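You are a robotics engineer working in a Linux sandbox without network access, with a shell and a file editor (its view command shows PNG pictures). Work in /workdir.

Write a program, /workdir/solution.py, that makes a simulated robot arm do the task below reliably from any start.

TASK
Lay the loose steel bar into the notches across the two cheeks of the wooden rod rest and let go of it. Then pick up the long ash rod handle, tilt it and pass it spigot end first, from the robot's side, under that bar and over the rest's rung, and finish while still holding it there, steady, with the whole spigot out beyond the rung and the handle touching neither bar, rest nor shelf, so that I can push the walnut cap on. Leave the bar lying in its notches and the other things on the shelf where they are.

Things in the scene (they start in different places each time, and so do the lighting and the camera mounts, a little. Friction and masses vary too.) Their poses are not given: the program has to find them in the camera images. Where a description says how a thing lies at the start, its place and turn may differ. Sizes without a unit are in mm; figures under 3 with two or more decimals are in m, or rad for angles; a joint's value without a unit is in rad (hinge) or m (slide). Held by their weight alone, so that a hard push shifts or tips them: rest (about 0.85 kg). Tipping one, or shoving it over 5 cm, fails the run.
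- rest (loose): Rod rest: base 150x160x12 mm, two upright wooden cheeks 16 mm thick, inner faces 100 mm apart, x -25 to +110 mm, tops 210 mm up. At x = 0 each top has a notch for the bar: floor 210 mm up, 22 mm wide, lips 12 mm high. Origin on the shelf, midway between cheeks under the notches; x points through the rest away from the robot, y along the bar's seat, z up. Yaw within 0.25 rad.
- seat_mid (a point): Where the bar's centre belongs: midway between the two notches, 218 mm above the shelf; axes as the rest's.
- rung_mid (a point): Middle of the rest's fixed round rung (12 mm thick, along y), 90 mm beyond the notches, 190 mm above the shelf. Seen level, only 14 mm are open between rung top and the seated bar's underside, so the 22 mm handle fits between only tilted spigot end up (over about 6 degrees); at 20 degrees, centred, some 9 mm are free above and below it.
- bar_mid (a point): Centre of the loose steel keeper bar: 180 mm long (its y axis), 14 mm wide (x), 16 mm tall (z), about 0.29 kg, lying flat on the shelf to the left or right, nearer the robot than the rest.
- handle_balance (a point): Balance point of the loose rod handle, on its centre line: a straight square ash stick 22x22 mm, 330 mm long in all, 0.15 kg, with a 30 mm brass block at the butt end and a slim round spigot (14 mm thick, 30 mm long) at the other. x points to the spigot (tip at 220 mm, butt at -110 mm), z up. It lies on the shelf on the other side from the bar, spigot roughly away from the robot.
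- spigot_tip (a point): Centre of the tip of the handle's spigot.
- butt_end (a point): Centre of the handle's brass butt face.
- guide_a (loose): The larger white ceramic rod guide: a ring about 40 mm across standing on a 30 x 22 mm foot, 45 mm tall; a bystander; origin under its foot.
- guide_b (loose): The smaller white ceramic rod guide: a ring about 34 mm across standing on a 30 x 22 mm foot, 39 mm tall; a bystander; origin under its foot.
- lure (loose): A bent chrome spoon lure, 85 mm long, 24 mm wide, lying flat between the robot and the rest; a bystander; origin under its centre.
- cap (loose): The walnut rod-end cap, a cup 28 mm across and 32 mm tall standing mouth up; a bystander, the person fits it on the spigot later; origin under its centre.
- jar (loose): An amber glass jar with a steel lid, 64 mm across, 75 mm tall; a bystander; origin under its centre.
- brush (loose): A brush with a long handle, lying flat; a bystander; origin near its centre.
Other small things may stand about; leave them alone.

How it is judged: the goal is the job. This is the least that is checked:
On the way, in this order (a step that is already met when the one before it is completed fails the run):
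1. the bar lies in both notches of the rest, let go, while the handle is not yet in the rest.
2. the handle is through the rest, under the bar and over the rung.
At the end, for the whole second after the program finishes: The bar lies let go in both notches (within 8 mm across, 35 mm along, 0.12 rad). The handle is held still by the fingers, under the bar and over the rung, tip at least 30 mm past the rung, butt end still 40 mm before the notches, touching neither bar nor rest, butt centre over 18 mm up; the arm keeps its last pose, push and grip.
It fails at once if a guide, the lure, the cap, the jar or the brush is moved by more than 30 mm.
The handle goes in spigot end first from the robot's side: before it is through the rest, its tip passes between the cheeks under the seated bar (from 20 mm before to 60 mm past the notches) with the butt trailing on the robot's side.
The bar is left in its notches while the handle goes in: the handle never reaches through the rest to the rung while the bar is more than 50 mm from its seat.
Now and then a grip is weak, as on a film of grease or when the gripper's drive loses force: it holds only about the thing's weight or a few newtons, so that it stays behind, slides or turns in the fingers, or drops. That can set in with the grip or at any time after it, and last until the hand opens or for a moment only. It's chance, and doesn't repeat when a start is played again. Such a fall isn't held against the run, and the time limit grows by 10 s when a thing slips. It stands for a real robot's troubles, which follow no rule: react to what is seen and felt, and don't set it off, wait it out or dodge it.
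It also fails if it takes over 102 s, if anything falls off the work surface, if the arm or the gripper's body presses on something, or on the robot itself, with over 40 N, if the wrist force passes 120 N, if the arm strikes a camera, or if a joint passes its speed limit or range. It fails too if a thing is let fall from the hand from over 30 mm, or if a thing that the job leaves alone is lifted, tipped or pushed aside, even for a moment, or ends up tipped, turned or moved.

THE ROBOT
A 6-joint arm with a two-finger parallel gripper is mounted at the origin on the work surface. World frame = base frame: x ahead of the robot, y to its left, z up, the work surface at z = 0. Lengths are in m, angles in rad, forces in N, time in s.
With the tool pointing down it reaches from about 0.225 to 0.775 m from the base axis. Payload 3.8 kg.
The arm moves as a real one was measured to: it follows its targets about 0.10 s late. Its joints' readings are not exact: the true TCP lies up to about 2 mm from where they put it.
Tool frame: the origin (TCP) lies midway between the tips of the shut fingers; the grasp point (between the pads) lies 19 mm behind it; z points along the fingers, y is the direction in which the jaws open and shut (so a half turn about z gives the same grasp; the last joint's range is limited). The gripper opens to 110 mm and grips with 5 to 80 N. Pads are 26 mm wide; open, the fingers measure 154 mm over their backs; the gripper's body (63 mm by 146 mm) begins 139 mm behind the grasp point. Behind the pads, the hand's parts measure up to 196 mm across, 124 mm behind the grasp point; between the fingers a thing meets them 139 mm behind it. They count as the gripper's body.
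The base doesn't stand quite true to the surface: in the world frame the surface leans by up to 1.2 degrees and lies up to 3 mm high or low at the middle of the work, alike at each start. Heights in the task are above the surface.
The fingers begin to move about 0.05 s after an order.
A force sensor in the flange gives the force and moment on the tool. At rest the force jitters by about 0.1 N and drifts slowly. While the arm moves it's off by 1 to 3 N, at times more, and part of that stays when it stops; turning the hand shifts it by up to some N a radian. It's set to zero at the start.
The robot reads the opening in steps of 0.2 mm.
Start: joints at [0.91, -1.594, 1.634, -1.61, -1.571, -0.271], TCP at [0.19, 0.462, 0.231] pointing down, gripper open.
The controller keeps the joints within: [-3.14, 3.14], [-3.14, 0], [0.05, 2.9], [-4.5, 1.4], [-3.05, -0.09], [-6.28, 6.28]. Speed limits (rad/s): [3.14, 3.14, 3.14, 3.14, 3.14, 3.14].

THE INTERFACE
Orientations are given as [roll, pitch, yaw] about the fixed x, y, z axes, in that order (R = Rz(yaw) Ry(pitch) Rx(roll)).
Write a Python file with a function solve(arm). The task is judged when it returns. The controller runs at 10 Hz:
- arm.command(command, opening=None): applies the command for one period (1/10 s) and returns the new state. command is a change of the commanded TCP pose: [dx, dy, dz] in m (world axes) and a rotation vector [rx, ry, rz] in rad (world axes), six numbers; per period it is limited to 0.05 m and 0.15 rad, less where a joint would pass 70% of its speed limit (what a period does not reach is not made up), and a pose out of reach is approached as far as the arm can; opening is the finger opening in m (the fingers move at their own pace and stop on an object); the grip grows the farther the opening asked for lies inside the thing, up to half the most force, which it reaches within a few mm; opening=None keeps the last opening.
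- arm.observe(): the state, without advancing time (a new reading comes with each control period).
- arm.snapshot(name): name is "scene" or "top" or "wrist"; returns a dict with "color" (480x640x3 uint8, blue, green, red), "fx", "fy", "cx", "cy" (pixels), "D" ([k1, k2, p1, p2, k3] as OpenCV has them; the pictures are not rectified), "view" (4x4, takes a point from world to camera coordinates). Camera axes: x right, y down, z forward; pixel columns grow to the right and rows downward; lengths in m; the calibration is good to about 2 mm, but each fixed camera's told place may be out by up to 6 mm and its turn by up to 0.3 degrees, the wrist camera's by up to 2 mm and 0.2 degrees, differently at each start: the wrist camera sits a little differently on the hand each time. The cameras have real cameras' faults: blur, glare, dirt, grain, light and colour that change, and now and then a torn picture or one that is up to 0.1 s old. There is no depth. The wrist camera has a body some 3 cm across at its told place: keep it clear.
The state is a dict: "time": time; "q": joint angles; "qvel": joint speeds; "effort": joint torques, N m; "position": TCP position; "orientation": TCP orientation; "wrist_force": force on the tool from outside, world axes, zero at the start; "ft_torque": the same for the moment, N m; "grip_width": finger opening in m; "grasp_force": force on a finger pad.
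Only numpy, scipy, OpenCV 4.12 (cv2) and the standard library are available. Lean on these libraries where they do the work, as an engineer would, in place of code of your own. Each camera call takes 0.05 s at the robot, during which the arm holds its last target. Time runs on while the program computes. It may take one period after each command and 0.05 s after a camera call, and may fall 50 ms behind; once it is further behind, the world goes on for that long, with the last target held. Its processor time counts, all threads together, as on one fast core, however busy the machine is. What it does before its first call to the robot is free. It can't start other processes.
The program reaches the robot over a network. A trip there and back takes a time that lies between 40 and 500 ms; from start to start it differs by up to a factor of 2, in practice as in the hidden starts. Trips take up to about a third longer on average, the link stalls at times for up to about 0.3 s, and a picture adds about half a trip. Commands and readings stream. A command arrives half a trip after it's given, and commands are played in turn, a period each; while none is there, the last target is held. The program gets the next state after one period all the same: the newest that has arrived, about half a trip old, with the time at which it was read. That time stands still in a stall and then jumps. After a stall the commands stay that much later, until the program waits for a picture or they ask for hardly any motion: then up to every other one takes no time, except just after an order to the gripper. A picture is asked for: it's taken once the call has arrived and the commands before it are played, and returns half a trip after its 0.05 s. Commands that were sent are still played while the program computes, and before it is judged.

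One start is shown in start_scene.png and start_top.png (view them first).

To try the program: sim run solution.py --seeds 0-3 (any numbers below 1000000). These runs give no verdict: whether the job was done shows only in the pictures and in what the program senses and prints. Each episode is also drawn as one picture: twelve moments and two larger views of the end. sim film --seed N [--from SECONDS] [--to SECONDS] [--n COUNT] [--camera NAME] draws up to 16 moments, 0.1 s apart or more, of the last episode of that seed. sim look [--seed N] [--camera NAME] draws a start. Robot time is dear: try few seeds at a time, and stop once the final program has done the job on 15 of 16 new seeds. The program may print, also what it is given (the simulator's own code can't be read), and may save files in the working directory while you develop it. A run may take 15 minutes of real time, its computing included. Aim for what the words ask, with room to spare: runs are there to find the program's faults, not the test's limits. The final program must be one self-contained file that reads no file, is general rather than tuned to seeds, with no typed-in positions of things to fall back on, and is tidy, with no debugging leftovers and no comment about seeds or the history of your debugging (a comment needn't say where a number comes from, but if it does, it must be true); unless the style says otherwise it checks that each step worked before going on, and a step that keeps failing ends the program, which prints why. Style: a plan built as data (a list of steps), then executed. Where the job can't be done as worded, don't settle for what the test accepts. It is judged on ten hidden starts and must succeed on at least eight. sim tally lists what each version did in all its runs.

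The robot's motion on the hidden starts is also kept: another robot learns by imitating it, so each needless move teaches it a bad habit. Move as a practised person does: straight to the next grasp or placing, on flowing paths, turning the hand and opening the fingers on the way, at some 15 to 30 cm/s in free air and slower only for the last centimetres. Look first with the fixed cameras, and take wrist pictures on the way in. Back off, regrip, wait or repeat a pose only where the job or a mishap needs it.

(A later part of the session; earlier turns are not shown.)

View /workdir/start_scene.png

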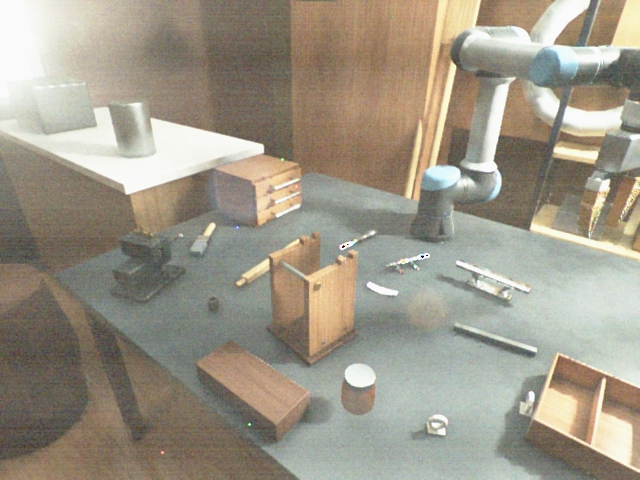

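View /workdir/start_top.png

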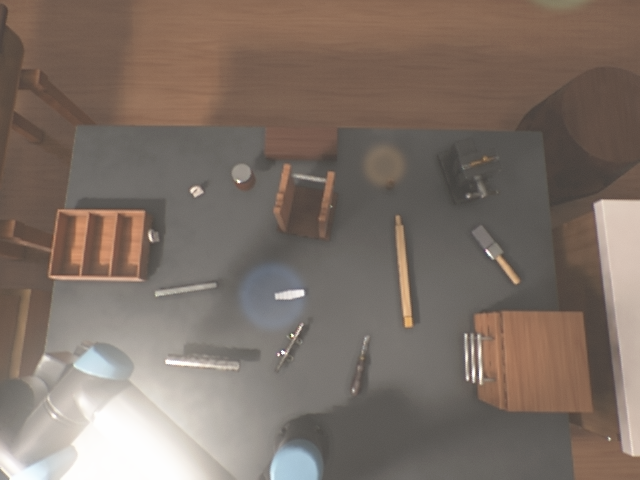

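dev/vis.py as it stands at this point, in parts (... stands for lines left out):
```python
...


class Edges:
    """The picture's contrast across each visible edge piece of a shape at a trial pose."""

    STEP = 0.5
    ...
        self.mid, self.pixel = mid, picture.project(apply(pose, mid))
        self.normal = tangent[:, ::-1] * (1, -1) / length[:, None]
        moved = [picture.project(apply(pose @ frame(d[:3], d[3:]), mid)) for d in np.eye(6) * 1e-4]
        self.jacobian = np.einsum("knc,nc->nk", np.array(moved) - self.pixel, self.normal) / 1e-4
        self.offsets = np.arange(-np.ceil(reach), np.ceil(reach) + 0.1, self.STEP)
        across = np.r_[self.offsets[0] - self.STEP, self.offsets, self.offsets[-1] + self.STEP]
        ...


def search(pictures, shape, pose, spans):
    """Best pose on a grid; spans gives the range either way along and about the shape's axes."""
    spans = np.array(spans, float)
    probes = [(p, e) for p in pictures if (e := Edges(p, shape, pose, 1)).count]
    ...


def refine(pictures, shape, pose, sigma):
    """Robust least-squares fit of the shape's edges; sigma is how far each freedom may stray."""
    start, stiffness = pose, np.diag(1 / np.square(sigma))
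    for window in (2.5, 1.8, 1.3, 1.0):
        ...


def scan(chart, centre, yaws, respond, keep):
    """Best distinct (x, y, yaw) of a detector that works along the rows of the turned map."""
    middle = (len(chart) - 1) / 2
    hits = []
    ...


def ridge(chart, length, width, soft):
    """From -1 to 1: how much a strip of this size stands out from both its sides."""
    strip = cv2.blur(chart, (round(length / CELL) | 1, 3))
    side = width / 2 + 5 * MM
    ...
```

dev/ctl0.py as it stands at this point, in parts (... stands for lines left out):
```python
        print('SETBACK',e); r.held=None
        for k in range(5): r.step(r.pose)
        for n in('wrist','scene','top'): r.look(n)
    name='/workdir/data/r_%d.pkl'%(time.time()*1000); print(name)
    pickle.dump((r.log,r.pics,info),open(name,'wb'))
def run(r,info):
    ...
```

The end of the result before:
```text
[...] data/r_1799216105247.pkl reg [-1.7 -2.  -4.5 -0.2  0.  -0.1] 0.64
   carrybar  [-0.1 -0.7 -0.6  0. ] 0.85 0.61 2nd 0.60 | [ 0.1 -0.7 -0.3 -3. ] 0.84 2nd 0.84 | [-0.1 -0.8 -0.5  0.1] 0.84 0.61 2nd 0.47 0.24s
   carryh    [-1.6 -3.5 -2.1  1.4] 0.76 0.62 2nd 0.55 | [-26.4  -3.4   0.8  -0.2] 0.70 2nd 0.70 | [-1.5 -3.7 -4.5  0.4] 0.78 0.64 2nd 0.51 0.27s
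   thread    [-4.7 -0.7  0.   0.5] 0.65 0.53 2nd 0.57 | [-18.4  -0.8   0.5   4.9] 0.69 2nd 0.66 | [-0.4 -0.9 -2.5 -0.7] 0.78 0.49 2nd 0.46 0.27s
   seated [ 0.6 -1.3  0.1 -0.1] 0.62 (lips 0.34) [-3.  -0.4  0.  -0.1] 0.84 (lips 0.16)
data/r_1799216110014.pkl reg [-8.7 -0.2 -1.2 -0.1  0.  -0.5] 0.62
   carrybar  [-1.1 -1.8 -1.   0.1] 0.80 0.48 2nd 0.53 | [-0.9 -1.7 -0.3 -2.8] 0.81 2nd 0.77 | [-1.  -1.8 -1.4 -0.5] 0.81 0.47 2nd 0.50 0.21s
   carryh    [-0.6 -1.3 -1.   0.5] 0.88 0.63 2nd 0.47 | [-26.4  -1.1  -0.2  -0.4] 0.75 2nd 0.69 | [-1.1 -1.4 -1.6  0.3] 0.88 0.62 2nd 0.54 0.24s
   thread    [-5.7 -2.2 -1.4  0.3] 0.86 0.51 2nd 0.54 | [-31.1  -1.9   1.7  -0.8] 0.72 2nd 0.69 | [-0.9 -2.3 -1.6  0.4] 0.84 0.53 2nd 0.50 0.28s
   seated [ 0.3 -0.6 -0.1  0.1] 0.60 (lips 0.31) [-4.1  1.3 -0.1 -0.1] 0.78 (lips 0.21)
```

```bash
cd /workdir; cat > solution.py <<'E'
"""Lay the steel bar in the rod rest, then hold the rod handle under the bar and over the rung.

Poses are 4x4 matrices in the base frame. The bar and the handle both have x along their length.
Things are found by fitting the edges of box models to the pictures. PLAN lists the steps of the
job, and REMEDIES what is done when a step reports a setback.
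"""
import itertools
from collections import Counter, namedtuple
from dataclasses import dataclass

import cv2
import numpy as np
from numpy.linalg import inv, norm
from scipy.spatial.transform import Rotation

cv2.setNumThreads(1)
MM = 1e-3

# The work surface in the base frame, the same at each start; measured by touching it.
SURFACE_SLOPE = (0.0127, 0.0050)
SURFACE_AT_BASE = -3.2 * MM

FAST, NEAR, FINE, TOUCH = 0.28, 0.14, 0.06, 0.03    # m/s
TURN_RATE = 1.1                                     # rad/s
PERIOD, EASE = 0.1, 0.6                             # s: control period, blending of path corners
BUMP = 10.0                                         # N: more than the force sensor strays in a move
HOVER = 0.075                                       # from here the wrist camera looks at a grasp
TIP_GAP = 4 * MM                                    # fingertips above a grasped thing's underside
OVER_REST = 0.275                                   # a safe height for the fingertips

# The handle slides through a point under the bar and tilts as it goes, which keeps its butt off
# the shelf: (tip's distance past that point, tilt). At 28 degrees it has 14 mm free on both sides.
LANE_HEIGHT = 0.177
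LANE = [(-0.06, np.radians(12)), (0.0, np.radians(18)), (0.065, np.radians(28)), (0.167, np.radians(28))]
TIP, BUTT = 0.22, -0.11                             # along the handle from its balance point
RUNG = (0.09, 0.19)                                 # x and z in the rest


# ------------------------------------------------------------------------------------ geometry

def frame(position=(0, 0, 0), rotvec=(0, 0, 0)):
    T = np.eye(4)
    T[:3, :3] = Rotation.from_rotvec(rotvec).as_matrix()
    T[:3, 3] = position
    return T


def shift(x=0.0, y=0.0, z=0.0):
    return frame((x, y, z))


def turn(x=0.0, y=0.0, z=0.0):
    return frame(rotvec=(x, y, z))


def apply(T, points):
    return np.asarray(points) @ T[:3, :3].T + T[:3, 3]


def change(a, b):
    """Translation and rotation vector from pose a to pose b, in a's axes."""
    T = inv(a) @ b
    return np.r_[T[:3, 3], Rotation.from_matrix(T[:3, :3]).as_rotvec()]


def between(a, b, share):
    step = change(a, b) * share
    return a @ frame(step[:3], step[3:])


def distance(a, b):
    return norm(a[:3, 3] - b[:3, 3])


def surface_z(x, y):
    return SURFACE_AT_BASE + SURFACE_SLOPE[0] * x + SURFACE_SLOPE[1] * y


def on_surface(x, y, yaw, height=0.0):
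    lean = frame((x, y, surface_z(x, y)), (SURFACE_SLOPE[1], -SURFACE_SLOPE[0], 0))
    return lean @ turn(z=yaw) @ shift(z=height)


class Shape:
    """A union of boxes (x0, x1, y0, y1, z0, z1 in mm), its edges cut into pieces of a given length."""

    def __init__(self, boxes, piece=None, seam_x=np.inf):
        self.boxes = np.array(boxes, float).reshape(-1, 3, 2) * MM
        self.lo, self.hi = self.boxes[..., 0], self.boxes[..., 1]
        if piece:
            self.mid, self.half = self._edge_pieces(piece * MM, seam_x * MM)

    def _edge_pieces(self, piece, seam_x):
        mids, halves = [], []
        for box, axis in itertools.product(self.boxes, range(3)):
            along, u, v = np.roll(np.eye(3), -axis, 0)
            count = max(1, round(np.ptp(box[axis]) / piece))
            step = np.ptp(box[axis]) / count
            around = np.array([u + v, u - v, v - u, -u - v]) * 0.2 * MM
            for a, b, k in itertools.product(u @ box, v @ box, range(count)):
                mid = a * u + b * v + (box[axis, 0] + (k + 0.5) * step) * along
                probes = (mid + around)[:, None]
                filled = ((probes > self.lo) & (probes < self.hi)).all(2).any(1).sum()
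                if filled % 2 or np.isclose(mid[0], seam_x):
                    mids.append(mid)
                    halves.append(0.4 * step * along)
        mids, first = np.unique(np.round(mids, 6), axis=0, return_index=True)
        return mids, np.array(halves)[first]

    def cloud(self, spacing=12 * MM):
        grids = [np.meshgrid(*[np.linspace(a, b, 1 + int(np.ceil((b - a) / spacing))) for a, b in box])
                 for box in self.boxes]
        return np.vstack([np.stack(g, -1).reshape(-1, 3) for g in grids])

    def gap(self, pose, points):
        """Least distance from the shape, at this pose, to the points."""
        p = apply(inv(pose), points)[:, None]
        return np.sqrt(np.square(p - p.clip(self.lo, self.hi)).sum(2).min())

    def hides(self, pose, eye, points):
        """Which of the points the shape, at this pose, hides from the eye."""
        eye, points = apply(inv(pose), eye), apply(inv(pose), points)
        ray = (points - eye + 1e-12)[:, None]
        a, b = (self.lo + 0.3 * MM - eye) / ray, (self.hi - 0.3 * MM - eye) / ray
        near, far = np.minimum(a, b).max(2), np.maximum(a, b).min(2)
        return ((near < far) & (near < 1) & (far > 0)).any(1)


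CHEEKS = [(x0, x1, y, y + 16, z0, z1) for y in (-66, 50)
          for x0, x1, z0, z1 in ((-25, 110, 12, 210), (-25, -11, 210, 222), (11, 25, 210, 222))]
REST = Shape([(-30, 120, -80, 80, 0, 12), *CHEEKS], piece=22)
BAR = Shape([(-90, 90, -7, 7, -8, 8)], piece=15)
HANDLE = Shape([(-110, -80, -11, 11, -11, 11), (-80, 190, -11, 11, -11, 11), (190, 220, -7, 7, -3, 3)],
               piece=14, seam_x=-80)
SEAT = shift(z=0.218) @ turn(z=np.pi / 2)           # the seated bar in the rest
REST_POINTS = np.vstack([REST.cloud(), Shape([(85, 95, -50, 50, 185, 195)]).cloud()])
SEATED_POINTS = np.vstack([REST_POINTS, apply(SEAT, BAR.cloud())])
WRIST_CAMERA = Shape([(-98, -63, -4, 31, -238, -203)])


def hand_shape(opening):
    """Fingers and body in the tool frame."""
    inner = opening / MM / 2 + 1
    slices = ((-22, 0, 11, 13), (-50, -22, 13, 24), (-105, -50, 15, 40), (-165, -105, 20, 50))
    fingers = [(-w, w, *sorted((side * inner, side * (inner + thick))), z0, z1)
               for side in (-1, 1) for z0, z1, w, thick in slices]
    return Shape([*fingers, (-32, 32, -75, 75, -260, -165)])


# -------------------------------------------------------------------------------------- vision

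class Picture:
    """A calibrated picture, with the known (shape, pose) pairs that may block its view."""

    def __init__(self, shot, blockers):
        self.view = np.array(shot["view"], float)
        self.focal, self.centre = np.array([shot["fx"], shot["fy"]]), np.array([shot["cx"], shot["cy"]])
        self.distortion = shot["D"]
        self.blockers = blockers
        # Channels: brightness, red against blue, green against both.
        mix = np.array([[0.25, 0.45, 0.30], [-0.8, 0.0, 0.8], [-0.3, 0.6, -0.3]], np.float32)
        self.image = cv2.GaussianBlur(cv2.transform(shot["color"].astype(np.float32), mix), (0, 0), 0.7)
        self.grain = 2.0 + 1.5 * float(np.median(norm(self.image[1::4, ::4] - self.image[::4, ::4], axis=2)))

    def project(self, points):
        p = apply(self.view, points)
        depth = np.maximum(p[..., 2], MM)
        x, y = p[..., 0] / depth, p[..., 1] / depth
        k1, k2, p1, p2, k3 = self.distortion
        r2 = np.minimum(x * x + y * y, 1.5)
        radial = 1 + r2 * (k1 + r2 * (k2 + r2 * k3))
        u = x * radial + 2 * p1 * x * y + p2 * (r2 + 2 * x * x)
        v = y * radial + 2 * p2 * x * y + p1 * (r2 + 2 * y * y)
        return np.stack([u, v], -1) * self.focal + self.centre

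    def sample(self, pixels):
        return cv2.remap(self.image, pixels.astype(np.float32), None, cv2.INTER_LINEAR,
                         borderMode=cv2.BORDER_REPLICATE)

    def sees(self, shape, pose):
        """Which of the shape's edge pieces are in view."""
        points = apply(pose, shape.mid)
        pixels = self.project(points)
        seen = ((pixels > 4) & (pixels < np.array(self.image.shape[1::-1]) - 5)).all(1)
        eye = inv(self.view)[:3, 3]
        for blocker, place in [(shape, pose), *(b for b in self.blockers if b[0] is not shape)]:
            seen &= ~blocker.hides(place, eye, points)
        return seen


class Edges:
    """The picture's contrast across each visible edge piece of a shape at a trial pose."""

    STEP = 0.5  # pixels

    def __init__(self, picture, shape, pose, reach):
        ends = [picture.project(apply(pose, shape.mid + k * shape.half)) for k in (-1, 1)]
        tangent = (ends[1] - ends[0]) / 2
        keep = picture.sees(shape, pose) & (norm(tangent, axis=1) > 1.0)
        self.count = int(keep.sum())
        if not self.count:
            return
        mid, tangent = shape.mid[keep], tangent[keep]
        self.pixel = picture.project(apply(pose, mid))
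        self.normal = tangent[:, ::-1] * (1, -1) / norm(tangent, axis=1)[:, None]
        moved = [picture.project(apply(pose @ frame(d[:3], d[3:]), mid)) for d in np.eye(6) * 1e-4]
        self.jacobian = np.einsum("knc,nc->nk", np.array(moved) - self.pixel, self.normal) / 1e-4
        across = np.arange(-np.ceil(reach) - self.STEP, np.ceil(reach) + 1.5 * self.STEP, self.STEP)
        self.offsets = across[1:-1]
        line = self.pixel[:, None] + across[:, None] * self.normal[:, None]
        profile = np.mean([picture.sample(line + t * tangent[:, None]) for t in np.linspace(-1, 1, 7)], 0)
        self.contrast = norm(profile[:, 2:] - profile[:, :-2], axis=2)
        self.strength = self.contrast / (self.contrast + picture.grain)
        # The few pieces across a stick's ends must count against the many along its sides.
        axis = np.abs(shape.half[keep]).argmax(1)
        self.weight = 1 / np.sqrt(np.bincount(axis)[axis])
        self.weight /= self.weight.mean()

    def peaks(self, window):
        """Per piece, the offset in pixels and the strength of the best contrast peak nearby."""
        c = self.contrast
        is_peak = (c[:, 1:-1] > c[:, :-2]) & (c[:, 1:-1] >= c[:, 2:])
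        merit = is_peak * self.strength[:, 1:-1] ** 2 * np.exp(-0.5 * (self.offsets[1:-1] / window) ** 2)
        rows, k = np.arange(self.count), merit.argmax(1) + 1
        left, top, right = c[rows, k - 1], c[rows, k], c[rows, k + 1]
        fine = np.clip((right - left) / (2 * np.maximum(2 * top - left - right, 1e-6)), -1, 1)
        return self.offsets[k] + fine * self.STEP, self.strength[rows, k] * is_peak[rows, k - 1]


def search(pictures, shape, pose, spans):
    """Best pose on a grid; spans gives the range either way along and about the shape's axes."""
    spans = np.array(spans, float)
    probes = [(p, e) for p in pictures if (e := Edges(p, shape, pose, 1)).count]
    if not probes:
        return pose
    counts = np.max([np.abs(e.jacobian).max(0) for _, e in probes], 0) * spans / 1.2
    coarse = max(1.0, (np.prod(2 * counts + 1) / 4000) ** (1 / np.count_nonzero(spans)))
    axes = [np.linspace(-s, s, 2 * int(np.ceil(n / coarse)) + 1) if n else [0.0] for s, n in zip(spans, counts)]
    grid = np.stack(np.meshgrid(*axes), -1).reshape(-1, 6)
    score = -0.003 * np.square(grid / np.maximum(spans, 1e-9)).sum(1)
    for picture, probe in probes:
        edges = Edges(picture, shape, pose, min((np.abs(probe.jacobian) @ spans).max() + 2, 70))
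        merit = edges.strength ** 2
        merit = merit - cv2.blur(merit, (21, 1))
        merit = cv2.dilate(merit, np.ones((1, 2 * int(coarse) + 1), np.uint8)) * edges.weight[:, None]
        index = np.rint((grid @ edges.jacobian.T - edges.offsets[0]) / Edges.STEP).astype(int)
        score += merit[np.arange(edges.count), index.clip(0, len(edges.offsets) - 1)].mean(1)
    best = grid[score.argmax()]
    return pose @ frame(best[:3], best[3:])


def refine(pictures, shape, pose, sigma):
    """Robust least-squares fit of the shape's edges; sigma is how far each freedom may stray."""
    start, stiffness = pose, np.diag(1 / np.square(sigma))
    for window in (2.5, 1.8, 1.3, 1.0):
        found = [e for p in pictures if (e := Edges(p, shape, pose, 3 * window)).count]
        if not found:
            break
        J = np.vstack([e.jacobian for e in found])
        offset, strength = np.hstack([e.peaks(window) for e in found])
        strayed, step = change(start, pose), np.zeros(6)
        for _ in range(4):
            w = strength ** 2 / (1 + ((offset - J @ step) / (0.6 * window)) ** 2) ** 2
            step = np.linalg.solve(J.T @ (w[:, None] * J) + stiffness, J.T @ (w * offset) - stiffness @ strayed)
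        pose = pose @ frame(step[:3], step[3:])
    return pose


def support(pictures, shape, pose):
    """How well the pictures bear the pose out, from 0 to 1."""
    scores = []
    for edges in (Edges(p, shape, pose, 4) for p in pictures):
        if edges.count >= 8:
            offset, strength = edges.peaks(1.2)
            scores.append(np.mean(edges.weight * strength * np.exp(-0.5 * offset ** 2)))
    return float(np.mean(scores)) if scores else 0.0


def fit(pictures, shape, pose, stages, sigma):
    for spans in stages:
        pose = search(pictures, shape, pose, spans)
    return refine(pictures, shape, pose, sigma)


def fit_resting(picture, shape, pose, slack, slack_yaw=0.06):
    """Pose of a thing whose height and tilt are known."""
    across, along = (0, slack, 0, 0, 0, slack_yaw), (slack, 0, 0, 0, 0, 0)
    stages = [np.add(across, along) * k for k in (1, 0.3)] if shape is REST else [across, along]
    return fit([picture], shape, pose, stages, (0.02, 0.02, 0.7 * MM, 0.002, 0.002, 0.1))


def fit_held(pictures, shape, expected):
    """Pose of a stick between the jaws, and its support. It can only slide and turn in their plane."""
    stages = [(0, 0, 6 * MM, 0, 0.11, 0), (0.05, 0, 0, 0, 0, 0)]
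    sigma = (0.02, 2 * MM, 2 * MM, 0.01, 0.1, 0.005)
    expected = search(pictures[:1], shape, expected, (0, 3 * MM, 0, 0, 0, 0))
    best = refine(pictures, shape, expected, (2 * MM, 2 * MM, 0.5 * MM, 0.005, 0.01, 0.005))
    best_score = support(pictures, shape, best) + 0.04      # a slip needs clear evidence
    for pitch in (0.0, -0.2, 0.2, -0.4, 0.4, -0.6, 0.6):
        pose = fit(pictures, shape, expected @ turn(y=pitch), stages, sigma)
        if (score := support(pictures, shape, pose)) > best_score:
            best, best_score = pose, score
        if best_score > 0.68:
            break
    return best, support(pictures, shape, best)


CELL = 3 * MM


def plan_view(picture, centre, radius, height):
    """The picture redrawn as a square map, columns along x, of the plane at this height."""
    ticks = np.arange(-round(radius / CELL), round(radius / CELL) + 1) * CELL
    x, y = np.meshgrid(centre[0] + ticks, centre[1] + ticks)
    return picture.sample(picture.project(np.dstack([x, y, surface_z(x, y) + height])))


def scan(chart, centre, yaws, respond, keep):
    """Best distinct (x, y, yaw) of a detector that works along the rows of the turned map."""
    middle = (len(chart) - 1) / 2
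    hits = []
    for yaw in yaws:
        M = cv2.getRotationMatrix2D((middle, middle), np.degrees(yaw), 1)
        score = respond(cv2.warpAffine(chart, M, chart.shape, borderMode=cv2.BORDER_REPLICATE))
        for _ in range(3):
            _, value, _, at = cv2.minMaxLoc(score)
            cv2.circle(score, at, 12, -1e9, -1)
            hits.append((value, *((cv2.invertAffineTransform(M) @ (*at, 1) - middle) * CELL + centre), yaw))
    best = []
    for _, x, y, yaw in sorted(hits, reverse=True):
        if len(best) < keep and all(np.hypot(x - b[0], y - b[1]) > 0.04 for b in best):
            best.append((x, y, yaw))
    return best


def rolled(chart, along=0.0, across=0.0):
    return np.roll(chart, (-round(across / CELL), -round(along / CELL)), (0, 1))


def ridge(chart, length, width, soft):
    """From -1 to 1: how much a strip of this size stands out from both its sides."""
    strip = cv2.blur(chart, (round(length / CELL) | 1, 3))
    side = width / 2 + 5 * MM
    rise = strip - np.maximum(rolled(strip, across=side), rolled(strip, across=-side))
    return rise / (np.abs(rise) + soft)


def spot_rest(picture, centre, radius):
    """Pose of the rest, found by the two parallel strips of wood that are its cheeks' tops."""
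    def respond(chart):
        part = ridge(chart, 0.045, 0.016, 15)
        return np.mean([rolled(part, x, y) for x in (-0.003, 0.042, 0.087) for y in (-0.058, 0.058)], 0)

    chart = plan_view(picture, centre, radius, 0.213) @ np.float32([1, 1, 0])
    poses = [fit_resting(picture, REST, on_surface(*hit), 0.012)
             for hit in scan(chart, centre, np.linspace(-0.3, 0.3, 11), respond, 2)]
    return max(poses, key=lambda pose: support([picture], REST, pose))


def spot_sticks(picture, thing, centre, radius, height=0.0, max_yaw=np.pi / 2):
    """Likely poses of a stick that lies flat at this height."""
    lo, hi = thing.shape.lo.min(0), thing.shape.hi.max(0)
    length, width, middle = hi[0] - lo[0], hi[1] - lo[1], (hi[0] + lo[0]) / 2

    def respond(chart):
        part = ridge(chart, 0.027, width, 25)
        body = [rolled(part, along=s) for s in np.linspace(-1, 1, 7) * (length / 2 - 0.015)]
        beyond = np.maximum(rolled(part, along=length / 2 + 0.02), rolled(part, along=-length / 2 - 0.02))
        return np.mean(body, 0) + 0.5 * np.min(body, 0) - 0.5 * np.maximum(beyond, 0)

    chart = plan_view(picture, centre, radius, height + 1.6 * hi[2]) @ np.float32(thing.tint)
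    hits = scan(chart, centre, np.arange(-max_yaw, max_yaw, 0.016 / length), respond, 4)
    either_way = (0, np.pi) if middle and max_yaw >= np.pi / 2 else (0,)
    return [fit_resting(picture, thing.shape, on_surface(x, y, yaw + way, height + hi[2]) @ shift(-middle), 0.014)
            for x, y, yaw in hits for way in either_way]


# -------------------------------------------------------------------------------------- motion

class Setback(Exception):
    """A step did not work; remedy is a key of REMEDIES, or None to try the same step again."""

    def __init__(self, reason, remedy=None):
        super().__init__(reason)
        self.remedy = remedy


def trajectory(start, legs):
    """One pose per period along the (pose, speed) legs, eased in and out and round the corners."""
    poses, times = [start], [0.0]
    for pose, speed in legs:
        step = change(poses[-1], pose)
        times.append(times[-1] + max(norm(step[:3]) / speed, norm(step[3:]) / TURN_RATE, 1e-3))
        poses.append(pose)
    keys = np.array([np.r_[p[:3, 3], Rotation.from_matrix(p[:3, :3]).as_quat()] for p in poses])
    for before, key in zip(keys, keys[1:]):
        key[3:] *= np.copysign(1, key[3:] @ before[3:])
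    total = times[-1] + EASE
    ticks = np.linspace(0, total, int(np.ceil(total / PERIOD)) + 1)[1:]
    lags = np.linspace(0, EASE, 25)
    window = np.sin(np.pi * lags / EASE)
    rows = np.array([np.interp(ticks[:, None] - lags, times, column) @ window for column in keys.T]).T / window.sum()
    return [frame(row[:3], Rotation.from_quat(row[3:]).as_rotvec()) for row in rows]


class Robot:
    def __init__(self, arm):
        self.arm = arm
        self.state = arm.observe()
        self.pose = self.measured_pose()    # the commanded tool pose
        self.held = None

    def measured_pose(self):
        return frame(self.state["position"], Rotation.from_euler("xyz", self.state["orientation"]).as_rotvec())

    def step(self, pose, opening=None):
        spin = self.pose[:3, :3] @ change(self.pose, pose)[3:]
        self.state = self.arm.command(np.r_[pose[:3, 3] - self.pose[:3, 3], spin], opening)
        self.pose = pose

    def check_hold(self):
        if self.held and self.state["grip_width"] < self.held.width / 2:
            name, self.held = self.held.name, None
            raise Setback(f"the {name} slipped out of the fingers", f"{name} lost")

    def move(self, legs, opening=None, feel=False):
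        """Follow the legs. With feel, a bump ends the move and returns False."""
        calm = np.array(self.state["wrist_force"])
        for pose in trajectory(self.pose, legs):
            before = self.pose
            self.step(pose, opening)
            try:
                self.check_hold()
            except Setback:
                self.step(between(before, pose, 1.5))
                raise
            if feel and norm(self.state["wrist_force"] - calm) > BUMP:
                self.step(self.measured_pose())
                return False
        return True

    def close(self, thing):
        """Grip the thing; True if it is firmly between the fingers."""
        for _ in range(15):
            self.step(self.pose, 0.0)
            if self.state["grasp_force"] > 15:
                break
        if self.state["grasp_force"] > 15 and abs(self.state["grip_width"] - thing.width) < 5 * MM:
            self.held = thing
        return self.held is thing

    def release(self, thing):
        """Open the fingers, which have let go by the time the next move gets under way."""
        self.held = None
        for _ in range(2):
            self.step(self.pose, thing.opening)

    def snapshot(self, camera):
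        shot = self.arm.snapshot(camera)
        self.state = self.arm.observe()
        self.check_hold()
        if norm(self.pose[:3, 3] - self.state["position"]) > 0.02:
            self.pose = self.measured_pose()    # the target was out of reach
        return shot


# ----------------------------------------------------------------------------------------- job

@dataclass(eq=False)
class Thing:
    name: str
    shape: Shape
    width: float
    tint: tuple                 # the mix of picture channels in which it stands out
    pose: np.ndarray = None     # where it last lay
    home: np.ndarray = None     # where it lay at the start, a place known to be free
    grip: np.ndarray = None     # the tool in the thing's frame

    @property
    def opening(self):
        return self.width + 0.026

    def grip_at(self, along=0.0, lean=0.0):
        height = self.shape.lo[0, 2] + TIP_GAP + 0.011 * abs(np.sin(lean))
        return shift(along, 0, height) @ turn(y=np.pi + lean)


class Job:
    def __init__(self, arm):
        self.robot = Robot(arm)
        self.things = {"bar": Thing("bar", BAR, 0.014, (1, 0, 0)),
                       "handle": Thing("handle", HANDLE, 0.022, (0.5, 1, 0))}
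        self.bar, self.handle = self.things.values()
        self.rest = None
        self.seated = False
        self.first = {}         # the fixed cameras' pictures of the start
        self.amend = {}         # corrections that make a fixed camera agree with the wrist camera

    # Seeing

    def look(self, camera):
        shot = self.robot.snapshot(camera)
        blockers = [(hand_shape(self.robot.state["grip_width"]), self.robot.pose)]
        if self.rest is not None:
            blockers.append((REST, self.rest))
        if self.seated:
            blockers.append((BAR, self.bar.pose))
        picture = Picture(shot, blockers)
        picture.view = picture.view @ self.amend.get(camera, np.eye(4))
        return picture

    def align(self, camera):
        """Correct a fixed camera's told pose by the rest, which the wrist camera has measured."""
        if camera not in self.amend:
            picture = self.first[camera]
            seen = fit_resting(picture, REST, self.rest, 0.018, 0.02)
            seen = refine([picture], REST, seen, (0.01, 0.01, 0.004, 0.003, 0.003, 0.01))
            self.amend[camera] = seen @ inv(self.rest) if support([picture], REST, seen) > 0.42 else np.eye(4)

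    def sight_held(self, thing, pictures):
        """Update the grip from the pictures; returns how far the thing has slid and turned."""
        expected = self.robot.pose @ inv(thing.grip)
        pose, score = fit_held(pictures, thing.shape, expected)
        if score < 0.5:
            raise Setback(f"the {thing.name} is not clearly seen in the fingers", f"{thing.name} unclear")
        thing.grip = inv(pose) @ self.robot.pose
        slip = change(expected, pose)
        return norm(slip[:3]), abs(slip[4])

    def sight_seated(self, picture):
        """True if the picture shows the bar in both notches."""
        seat = self.rest @ SEAT
        pose = fit([picture], BAR, seat, [(0, 0.012, 0, 0, 0, 0.08), (0.035, 0, 0, 0, 0, 0)],
                   (0.02, 0.01, 0.5 * MM, 0.002, 0.002, 0.05))
        along, across, *_, yaw = np.abs(change(seat, pose))
        self.seated = along < 0.03 and across + 0.058 * yaw < 6.5 * MM and support([picture], BAR, pose) > 0.45
        if self.seated:
            self.bar.pose = pose
        return self.seated

    # Keeping clear of the rest

    def room(self, tool, opening, load=None):
        """Least distance from the rest to the hand, and to the thing it carries, at a tool pose."""
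        points = SEATED_POINTS if self.seated else REST_POINTS
        tool = inv(self.rest) @ tool
        parts = [(hand_shape(opening), tool), (WRIST_CAMERA, tool)]
        if load:
            parts.append((load.shape, tool @ inv(load.grip)))
        return min(shape.gap(pose, points) for shape, pose in parts)

    def route(self, start, goal, opening, load=None):
        """Legs to the goal: straight, or else the least detour that clears the rest."""
        def high(share):
            pose = between(start, goal, share)
            return shift(z=max(0, OVER_REST - pose[2, 3])) @ pose

        def room(way):
            poses = [between(a, b, s) for a, b in zip([start, *way], way)
                     for s in np.linspace(0, 1, 2 + int(distance(a, b) / 0.025))[1:]]
            return min([1.0] + [self.room(p, opening, load) for p in poses
                                if norm((p - self.rest)[:2, 3]) < (0.4 if load else 0.27)])

        wanted = min(0.025, 0.8 * min(self.room(p, opening, load) for p in (start, goal)))
        aside = self.rest @ shift(-0.08) @ inv(self.rest) @ start
        ways = [[goal], *([high(s), goal] for s in (0.25, 0.45, 0.7)), [aside, goal], [high(0), high(1), goal]]
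        way = next((w for w in ways if room(w) > wanted), None) or max(ways, key=room)
        return [(pose, FAST) for pose in way]

    def go(self, goal, opening):
        """Move the empty hand, first drawing it back if it is down at a thing."""
        start, legs = self.robot.pose, []
        if start[2, 3] < 0.05 or self.room(start, opening) < 0.04:
            start = start @ shift(z=-0.045)
            legs.append((start, NEAR))
        self.robot.move(legs + self.route(start, goal, opening), opening)

    def choose_grip(self, thing):
        """The most upright and best balanced grip that leaves the hand clear of the rest."""
        poses = [thing.pose, thing.pose @ turn(z=np.pi)] if thing is self.bar else [thing.pose]
        options = itertools.product(poses, np.arange(-0.075, 0.08, 0.015), np.arange(-0.6, 0.7, 0.2))

        def cost(option):
            pose, along, lean = option
            return abs(along) / 0.03 + abs(lean) / 0.3 + 0.3 * (pose[:3, 0] @ self.robot.pose[:3, 0])

        for pose, along, lean in sorted(options, key=cost):
            grip = thing.grip_at(along, lean)
            if all(self.room(pose @ grip @ shift(z=-back), thing.opening) > 8 * MM for back in (0, 0.04, HOVER)):
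                thing.pose, thing.grip = pose, grip
                return
        raise Setback(f"the {thing.name} lies where the hand cannot get at it")

    def lane(self, tip, tilt, side=0.0):
        """Tool pose for the handle on its way through the rest."""
        return self.rest @ shift(0, side, LANE_HEIGHT) @ turn(y=-tilt) @ shift(tip - TIP) @ self.handle.grip

    def lane_ahead(self):
        """Splits LANE into the part that the handle's tip has passed and the part still to come."""
        tip = apply(inv(self.rest) @ self.robot.pose @ inv(self.handle.grip), (TIP, 0, 0))
        if tip[2] < LANE_HEIGHT - 0.03 or abs(tip[1]) > 0.05 or tip[0] < LANE[0][0] + 0.02:
            return [], LANE
        passed = sum(s * np.cos(tilt) < tip[0] for s, tilt in LANE[:-1])
        return LANE[:passed], LANE[passed:]

    def seat_pose(self, back=0.0, side=0.0, up=0.0):
        """Tool pose for the bar at or near its seat, whichever way round needs less turning."""
        bar = self.rest @ shift(-back, side, up) @ SEAT
        if bar[:3, 0] @ self.robot.pose[:3, 0] > 0:
            bar = bar @ turn(z=np.pi)
        return bar @ self.bar.grip

    def side_of(self, pose):
        """Which side of the rest the pose is on, from -1 (right) to 1 (left)."""
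        return float(np.clip((inv(self.rest) @ pose)[1, 3] / 0.25, -1, 1))

    # Steps of the plan

    def survey(self):
        """Find rest, handle and bar with the fixed cameras."""
        self.rest = None
        self.first = {camera: self.look(camera) for camera in ("top", "scene")}

        def best(name, shape, spot):
            for picture, other in itertools.permutations(self.first.values()):
                rated = [(support([picture], shape, pose),
                          support([other], shape, fit_resting(other, shape, pose, 0.016, 0.03)), pose)
                         for pose in spot(picture)]
                rated = [r for r in rated if r[0] > 0.45 and r[0] + r[1] > 0.95]
                if rated:
                    return max(rated, key=lambda r: r[0] + 0.5 * r[1])[2]
            raise Setback(f"the {name} is not to be seen")

        def beside(poses):
            return [p for p in poses if 0.12 < abs(p[1, 3]) < 0.45 and p[0, 3] < rest[0, 3]]

        rest = best("rest", REST, lambda p: [spot_rest(p, (0.65, 0), 0.3)])
        handle = best("handle", HANDLE, lambda p: beside(spot_sticks(p, self.handle, (0.45, 0), 0.5, max_yaw=0.6)))
        across = (0.42, -np.copysign(0.3, handle[1, 3]))
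        bar = best("bar", BAR, lambda p: beside(spot_sticks(p, self.bar, across, 0.24)))
        self.rest = rest
        self.bar.pose = self.bar.home = bar
        self.handle.pose = self.handle.home = handle

    def reach(self, name):
        """Bring the open hand to just above the thing."""
        thing = self.things[name]
        self.choose_grip(thing)
        self.go(thing.pose @ thing.grip @ shift(z=-HOVER), thing.opening)

    def grasp(self, name):
        thing = self.things[name]
        picture = self.look("wrist")
        pose = fit_resting(picture, thing.shape, thing.pose, 0.024)
        if support([picture], thing.shape, pose) < 0.5:
            raise Setback(f"the wrist camera does not find the {name}", f"{name} lost")
        thing.pose = pose
        self.choose_grip(thing)
        goal = thing.pose @ thing.grip
        if not self.robot.move([(goal @ shift(z=-0.022), NEAR), (goal, FINE)], feel=True):
            raise Setback(f"the fingers met something on the way down to the {name}", f"{name} lost")
        if not self.robot.close(thing):
            self.robot.release(thing)
            raise Setback(f"the grip on the {name} is not firm", f"{name} missed")

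    def carry_bar(self):
        """Bring the bar to just before and above the notches, where the wrist camera sees them."""
        lifted = shift(z=0.04) @ self.robot.pose
        legs = [(lifted, NEAR)]
        if lifted[2, 3] < 0.2:
            legs += self.route(lifted, self.seat_pose(0.10, 0.06 * self.side_of(lifted), 0.025), 0.014, self.bar)
        self.robot.move(legs + [(self.seat_pose(0.045, 0, 0.035), NEAR)])

    def sight_seat(self):
        """Measure notches and bar in one wrist picture, so that the camera's own error cancels."""
        wrist = self.look("wrist")
        wrist.blockers.append((BAR, self.robot.pose @ inv(self.bar.grip)))
        rest = fit_resting(wrist, REST, self.rest, 0.022, 0.04)
        if support([wrist], REST, rest) < 0.45:
            raise Setback("the wrist camera does not find the rest")
        self.rest = rest
        self.align("scene")
        self.sight_held(self.bar, [wrist, self.look("scene")])
        if abs(self.bar.grip[0, 3]) > 0.035 or self.room(self.seat_pose(), self.bar.opening) < 4 * MM:
            raise Setback("the bar is held too far from its middle", "bar askew")

    def seat_bar(self):
        hover = self.robot.pose
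        legs = [(self.seat_pose(up=0.03), NEAR), (self.seat_pose(up=0.016), FINE), (self.seat_pose(), TOUCH)]
        if not self.robot.move(legs, feel=True) and self.robot.pose[2, 3] - self.seat_pose()[2, 3] > 5 * MM:
            self.robot.move([(self.seat_pose(up=0.03), FINE), (hover, NEAR)])
            raise Setback("the bar met the rest above the notches' floor", "bar caught")
        self.robot.release(self.bar)
        self.bar.pose, self.seated = self.rest @ SEAT, True

    def check_bar(self):
        self.align("top")
        if not any(self.sight_seated(self.look(camera)) for camera in ("top", "scene")):
            raise Setback("the bar is not in its notches", "bar lost")

    def carry_handle(self):
        """Bring the handle to the start of the lane, or into the lane if it leant on the rung."""
        passed, ahead = self.lane_ahead()
        if passed:
            tip = apply(inv(self.rest) @ self.handle.pose, (TIP, 0, 0))[0]
            self.robot.move([(self.lane(tip / np.cos(ahead[0][1]), ahead[0][1]), FINE)])
            return
        lifted = shift(z=0.06) @ self.robot.pose
        near = self.lane(-0.085, np.radians(9), 0.12 * self.side_of(lifted))
        self.robot.move([(lifted, NEAR), *self.route(lifted, near, 0.022, self.handle), (self.lane(*LANE[0]), 0.2)])

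    def sight_handle(self):
        slid, turned = self.sight_held(self.handle, [self.look("wrist"), self.look("scene")])
        if slid > 0.025 or turned > 0.1:
            raise Setback("the handle has shifted in the fingers", "handle askew")
        if self.room(self.lane(*LANE[-1]), 0.022) < 6 * MM:
            raise Setback("as the handle is held, the hand would meet the rest", "handle askew")

    def thread(self):
        passed, ahead = self.lane_ahead()
        if not passed and distance(self.robot.pose, self.lane(*ahead[0])) < 5 * MM:
            ahead = ahead[1:]
        if not self.robot.move([(self.lane(*place), 0.11) for place in ahead], feel=True):
            raise Setback("the handle met something on its way in", "handle askew")

    def confirm(self):
        """Check that bar and handle are as asked, and that the handle is not creeping."""
        wrist = self.look("wrist")
        slid, turned = self.sight_held(self.handle, [wrist, self.look("scene")])
        if not (self.sight_seated(wrist) or self.sight_seated(self.look("top"))):
            raise Setback("the bar has left its notches", "bar unseated")
        if self.room(self.lane(*LANE[-1]), 0.022) < 4 * MM or turned > 0.25:
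            raise Setback("the handle has slipped too far to be put right", "handle askew")
        handle = inv(self.rest) @ self.robot.pose @ inv(self.handle.grip)
        if apply(handle, (TIP, 0, 0))[0] < RUNG[0] + 0.042 or HANDLE.gap(handle, SEATED_POINTS) < 6 * MM:
            raise Setback("the handle is not far enough in or not clear enough", "handle off line")
        if slid > 0.012 or turned > 0.04:
            raise Setback("the handle is moving in the fingers")
        if self.robot.state["grasp_force"] < 4:
            raise Setback("the grip has gone slack", "handle askew")

    # Steps of the remedies

    def find(self, name):
        """Look for a thing that has left the hand: from here, or else with the arm out of the way."""
        thing, robot = self.things[name], self.robot
        if thing is self.bar:
            self.seated = False
        if robot.pose[2, 3] < HOVER:
            self.go(shift(z=HOVER - robot.pose[2, 3]) @ robot.pose, thing.opening)
        else:
            robot.release(thing)
        spot = robot.pose[:2, 3].copy()
        if self.spot_fallen(thing, spot, 0.3, 0.62):
            return
        bearing = np.copysign(1.0, spot[1])
        self.go(turn(z=bearing) @ shift(0.42, 0, OVER_REST) @ turn(y=np.pi), thing.opening)
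        if not self.spot_fallen(thing, spot, 0.42, 0.5):
            raise Setback(f"the {name} is not to be found")

    def spot_fallen(self, thing, spot, radius, enough):
        shape = thing.shape
        top, scene, wrist = pictures = [self.look(camera) for camera in ("top", "scene", "wrist")]
        rest = fit_resting(scene, REST, self.rest, 0.02)
        if distance(rest, self.rest) > 0.012 and support([scene], REST, rest) > 0.5:
            self.rest = rest
        if thing is self.bar and self.sight_seated(wrist):
            return True
        found = []
        for picture in (top, wrist):
            poses = [fit_resting(picture, shape, thing.pose, 0.024), *spot_sticks(picture, thing, spot, radius)]
            if thing is self.bar:
                poses += spot_sticks(picture, thing, self.rest[:2, 3], 0.17, height=0.214)
            found += [(support([picture], shape, pose), pose, picture) for pose in poses]
        if thing is self.handle:
            found += [(support(pictures, shape, pose), pose, wrist) for pose in self.leaning_handles(pictures)]
        for score, pose, picture in sorted(found, key=lambda f: -f[0]):
            if score > enough and self.is_new(thing, pose):
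                thing.pose = pose
                return True
        return False

    def leaning_handles(self, pictures):
        """Fits of the handle with its butt on the shelf and its other end on the rung."""
        for tilt in np.radians([37, 40, 43, 47]):
            from_butt = RUNG[1] / np.sin(tilt) + 0.006 / np.tan(tilt)
            pose = self.rest @ shift(RUNG[0], 0, RUNG[1]) @ turn(y=-tilt) @ shift(-from_butt - BUTT, 0, 0.017)
            yield fit(pictures, HANDLE, pose, [(0, 0.03, 0, 0, 0, 0.12), (0, 0, 6 * MM, 0, 0.04, 0), (0.015, 0, 0, 0, 0, 0)],
                      (0.01, 0.01, 0.003, 0.02, 0.03, 0.05))

    def is_new(self, thing, pose):
        """False for a look-alike, which was there from the start."""
        first = self.first["top"]
        return (distance(pose, thing.home) < 0.05
                or support([first], thing.shape, fit_resting(first, thing.shape, pose, 0.012, 0.02)) < 0.5)

    def put_back(self, name):
        """Lay a badly held thing down where it first lay, to take it afresh."""
        thing, robot = self.things[name], self.robot
        legs = [(robot.pose, FINE)]
        if thing is self.handle:
            legs += [(self.lane(*place), 0.11) for place in self.lane_ahead()[0][::-1]]
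        home = thing.home
        if thing is self.bar and home[:3, 0] @ robot.pose[:3, 0] > 0:
            home = home @ turn(z=np.pi)
        lean = np.clip(np.arcsin(-thing.grip[0, 2]), -0.6, 0.6)
        goal = home @ thing.grip_at(thing.grip[0, 3], lean)
        robot.move(legs + self.route(legs[-1][0], shift(z=0.07) @ goal, thing.width, thing))
        robot.move([(shift(z=0.015) @ goal, FINE), (shift(z=MM) @ goal, TOUCH)], feel=True)
        robot.release(thing)
        thing.pose = home


Step = namedtuple("Step", "name action args", defaults=[()])

PLAN = [
    Step("survey", Job.survey),
    Step("reach for the bar", Job.reach, ["bar"]),
    Step("grasp the bar", Job.grasp, ["bar"]),
    Step("carry the bar", Job.carry_bar),
    Step("sight the seat", Job.sight_seat),
    Step("seat the bar", Job.seat_bar),
    Step("reach for the handle", Job.reach, ["handle"]),
    Step("check the bar", Job.check_bar),
    Step("grasp the handle", Job.grasp, ["handle"]),
    Step("carry the handle", Job.carry_handle),
    Step("sight the handle", Job.sight_handle),
    Step("thread the handle", Job.thread),
    Step("confirm", Job.confirm),
]

FIND = {name: Step(f"find the {name}", Job.find, [name]) for name in ("bar", "handle")}
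PUT_BACK = {name: Step(f"put the {name} back", Job.put_back, [name]) for name in ("bar", "handle")}

# Remedy: the steps to insert, and the step at which the plan goes on.
REMEDIES = {
    "bar missed": ([], "reach for the bar"),
    "bar lost": ([FIND["bar"]], "reach for the bar"),
    "bar askew": ([PUT_BACK["bar"]], "reach for the bar"),
    "bar caught": ([], "sight the seat"),
    "bar unseated": ([PUT_BACK["handle"], FIND["bar"]], "reach for the bar"),
    "handle missed": ([], "reach for the handle"),
    "handle lost": ([FIND["handle"]], "reach for the handle"),
    "handle askew": ([PUT_BACK["handle"]], "reach for the handle"),
    "handle off line": ([], "thread the handle"),
}
TRIES = 4


def solve(arm):
    job = Job(arm)
    names = [step.name for step in PLAN]
    bar_steps = PLAN[names.index("reach for the bar"):names.index("reach for the handle")]
    queue, failures = list(PLAN), Counter()
    while queue:
        step = queue.pop(0)
        if job.seated and step in bar_steps:    # the bar fell into its notches
            continue
        try:
            step.action(job, *step.args)
        except Setback as setback:
            failures[step.name] += 1
            print(f"{step.name}: {setback}")
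            if failures[step.name] >= TRIES:
                print(f"Stopped: '{step.name}' failed {TRIES} times.")
                return
            remedy = setback.remedy
            if remedy and remedy.endswith("unclear"):
                remedy = remedy.replace("unclear", "askew") if failures[step.name] % 2 == 0 else None
            if remedy:
                extra, resume = REMEDIES[remedy]
                queue = extra + PLAN[names.index(resume):]
            else:
                queue.insert(0, step)
    print("Done: the bar is in its notches and the handle is held under it and over the rung.")
E
cat > dev/harness.py <<'E'

# ---- development harness (appended to a copy of the solution)
import pickle, time, traceback
INJECT = None
class Tap:
    def __init__(s, arm): s.arm=arm; s.log=[]; s.pics=[]; s.tag=''; s.n=0; s.job=None; s.op=None; s.inj=None; s.left=0
    def observe(s): return s.arm.observe()
    def command(s,c,o=None):
        s.n+=1
        if o is not None: s.op=o
        if s.inj and s.tag==s.inj[0] and s.n==s.inj[1]: s.left,s.io=s.inj[2],s.inj[3]; print('INJECT',s.inj); s.inj=None
        if s.op and s.left>0: s.left=0
        st=s.arm.command(c,s.io if s.left>0 else s.op); s.left-=1
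        s.log.append((s.tag,s.job.robot.pose,st)); return st
    def snapshot(s,n):
        d=s.arm.snapshot(n); s.pics.append((s.tag,n,d,s.job.robot.pose,s.arm.observe())); return d
_solve=solve
def solve(arm):
    global PLAN, fit_held, support
    np.set_printoptions(precision=1,suppress=True,linewidth=200); U=np.array([1e3]*3+[57.3]*3)
    tap=Tap(arm); notes=[]
    if INJECT:
        key=arm.snapshot('top')['view'][0,3]
        tap.inj=INJECT(key)
    def wrap(st):
        def act(job,*a):
            tap.job=job; tap.tag=st.name; tap.n=0; t=time.process_time(); t0=job.robot.state['time']
            try: st.action(job,*a)
            finally: notes.append('%s %.1f(%.2f)'%(st.action.__name__,t0,time.process_time()-t))
            if st.action is Job.find: T=job.things[a[0]].pose; print('found',T[:3,3]*1e3,T[:3,0]*10,job.seated)
        return st._replace(action=act)
    PLAN=[wrap(s) for s in PLAN]
    for k,(e,r) in REMEDIES.items(): REMEDIES[k]=([wrap(s) for s in e],r)
    fh=fit_held
    def fit_held(p,sh,E):
        P,s=fh(p,sh,E); print('  held',change(E,P)*U,'%.2f'%s); return P,s
    try: _solve(tap)
    except Exception: print(traceback.format_exc())
    j=tap.job
    if j.handle.grip is not None:
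        H=inv(j.rest)@j.robot.pose@inv(j.handle.grip)
        print('  tip',apply(H,(TIP,0,0))*1e3,'gap %.1f'%(HANDLE.gap(H,SEATED_POINTS)*1e3),'hand %.1f'%(j.room(j.robot.pose,.022)*1e3),'bar',change(j.rest@SEAT,j.bar.pose)*U,'min grip %.0f'%min([s['grasp_force'] for t,_,s in tap.log if t.startswith(('thread','carry the h','seat'))][:] or [0]))
    print('  ',*notes)
    name='/workdir/data/r_%d.pkl'%(time.time()*1000); print(name)
    pickle.dump((tap.log,tap.pics,dict(rest=j.rest,amend=j.amend,bar=j.bar.home,handle=j.handle.home)),open(name,'wb'))
E
cat > dev/t4.py <<'E'
import sys,pickle,glob,time; sys.path.insert(0,'.')
from solution import *
np.set_printoptions(precision=3,suppress=True,linewidth=200)
def xyy(T): return np.array([T[0,3],T[1,3],np.arctan2(T[1,0],T[0,0])])
class A:
    def __init__(s,D): s.D=D
    def observe(s): return s.D['state']
    def snapshot(s,n): return s.D[n]
for f in sorted(glob.glob('data/g_*')):
    D=pickle.load(open(f,'rb')); j=Job(A(D)); t=time.process_time(); j.survey(); t=time.process_time()-t
    t1=time.process_time(); j.choose_grip(j.bar); r=j.route(j.robot.pose,j.bar.pose@j.bar.grip@shift(z=-HOVER),.04); j.robot.pose=j.bar.pose@j.bar.grip
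    l=shift(z=.04)@j.robot.pose; r2=j.route(l,j.seat_pose(.1,.06*j.side_of(l),.025),.014,j.bar); j.seated=True
    j.robot.pose=j.seat_pose(up=.045); j.choose_grip(j.handle); r3=j.route(j.robot.pose,j.handle.pose@j.handle.grip@shift(z=-HOVER),.048)
    l=shift(z=.06)@j.handle.pose@j.handle.grip; r4=j.route(l,j.lane(-.085,np.radians(9),.12*j.side_of(l)),.022,j.handle)
    print(xyy(j.rest),xyy(j.bar.pose),xyy(j.handle.pose),'%.2f %.2f'%(t,time.process_time()-t1),len(r),len(r2),len(r3),r3[0][0][:3,3],len(r4),'%.3f %.3f'%(j.room(j.lane(*LANE[-1]),.022),j.room(j.lane(*LANE[-1]),.022,j.handle)))
E
export OPENBLAS_NUM_THREADS=1; python3 dev/t4.py
```

```text
[0.635 0.105 0.226] [0.379 0.328 1.565] [ 0.417 -0.273  0.192] 1.03 0.08 1 1 2 [0.578 0.009 0.275] 1 0.023 0.013
[0.649 0.081 0.092] [ 0.471 -0.314  2.082] [ 0.416  0.313 -0.214] 0.40 0.08 1 1 2 [0.588 0.138 0.275] 1 0.023 0.013
[ 0.69  -0.017  0.207] [ 0.426 -0.248  2.253] [ 0.447  0.266 -0.225] 0.41 0.08 1 1 2 [0.627 0.053 0.275] 1 0.023 0.013
[ 0.669 -0.032  0.075] [0.424 0.326 2.037] [ 0.415 -0.292 -0.012] 0.44 0.07 1 1 2 [ 0.603 -0.098  0.275] 1 0.023 0.013
[ 0.66   0.058 -0.214] [0.418 0.292 1.089] [ 0.427 -0.302  0.034] 0.45 0.09 1 1 2 [ 0.599 -0.033  0.275] 1 0.023 0.013
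[ 0.657 -0.012  0.191] [ 0.353 -0.303  1.93 ] [ 0.445  0.267 -0.049] 0.37 0.09 1 1 2 [0.56  0.113 0.275] 1 0.023 0.013
[ 0.674 -0.06   0.204] [ 0.461 -0.283  1.866] [0.431 0.265 0.169] 0.98 0.07 1 1 2 [0.61  0.02  0.275] 1 0.023 0.013
[ 0.672 -0.078 -0.165] [0.361 0.328 2.015] [ 0.402 -0.302 -0.05 ] 0.42 0.08 1 1 2 [ 0.602 -0.135  0.275] 1 0.023 0.013
[ 0.637 -0.081  0.093] [0.36  0.235 1.444] [ 0.45  -0.294  0.183] 0.39 0.09 1 1 2 [ 0.588 -0.135  0.275] 1 0.023 0.013
[0.658 0.005 0.152] [ 0.457 -0.331  2.117] [ 0.434  0.276 -0.347] 0.45 0.09 1 1 2 [0.599 0.072 0.275] 1 0.023 0.013
[ 0.647  0.033 -0.109] [0.433 0.343 1.778] [ 0.422 -0.303  0.199] 0.82 0.08 1 1 2 [ 0.588 -0.052  0.275] 1 0.023 0.013
[ 0.629  0.121 -0.156] [0.439 0.354 1.143] [ 0.401 -0.282  0.132] 0.59 0.10 1 1 2 [0.569 0.019 0.275] 1 0.023 0.013
[ 0.66  -0.007  0.107] [ 0.432 -0.291  1.251] [ 0.402  0.349 -0.087] 0.48 0.09 1 1 2 [0.593 0.081 0.275] 1 0.023 0.013
[ 0.64  -0.012  0.1  ] [0.388 0.35  2.179] [ 0.463 -0.278  0.039] 0.43 0.08 1 1 2 [ 0.593 -0.08   0.275] 1 0.023 0.013
[ 0.62   0.03  -0.073] [ 0.464 -0.294  1.348] [0.426 0.285 0.109] 0.55 0.11 1 1 2 [0.569 0.093 0.275] 1 0.023 0.013
[ 0.693  0.013 -0.223] [ 0.421 -0.353  0.952] [0.427 0.283 0.265] 0.71 0.08 1 1 2 [0.624 0.08  0.275] 1 0.023 0.013
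[ 0.66  -0.061 -0.06 ] [ 0.333 -0.328  1.525] [ 0.404  0.292 -0.016] 0.56 0.07 1 1 2 [0.593 0.026 0.275] 1 0.023 0.013
[ 0.63  -0.016 -0.232] [ 0.398 -0.327  1.688] [ 0.458  0.304 -0.339] 0.41 0.08 1 1 2 [0.584 0.063 0.275] 1 0.023 0.013
[ 0.694 -0.001  0.178] [0.423 0.285 0.955] [ 0.442 -0.335  0.276] 0.45 0.08 1 1 2 [ 0.628 -0.086  0.275] 1 0.023 0.013
[ 0.638 -0.014  0.023] [ 0.359 -0.34   2.11 ] [ 0.439  0.252 -0.158] 0.38 0.08 1 1 2 [0.586 0.051 0.275] 1 0.023 0.013
[ 0.622  0.008 -0.241] [ 0.398 -0.28   1.98 ] [0.386 0.356 0.139] 0.42 0.07 1 1 2 [0.56  0.094 0.275] 1 0.023 0.013
[ 0.631 -0.021  0.072] [ 0.462 -0.267  2.058] [ 0.441  0.358 -0.292] 0.42 0.10 1 1 2 [0.581 0.073 0.275] 1 0.023 0.013
[ 0.661 -0.062 -0.189] [ 0.454 -0.249  1.955] [ 0.443  0.254 -0.215] 0.42 0.06 1 1 2 [0.604 0.016 0.275] 1 0.023 0.013
[ 0.606  0.002 -0.117] [ 0.409 -0.263  1.315] [ 0.434  0.318 -0.156] 0.41 0.08 1 1 2 [0.56  0.08  0.275] 1 0.023 0.013
```

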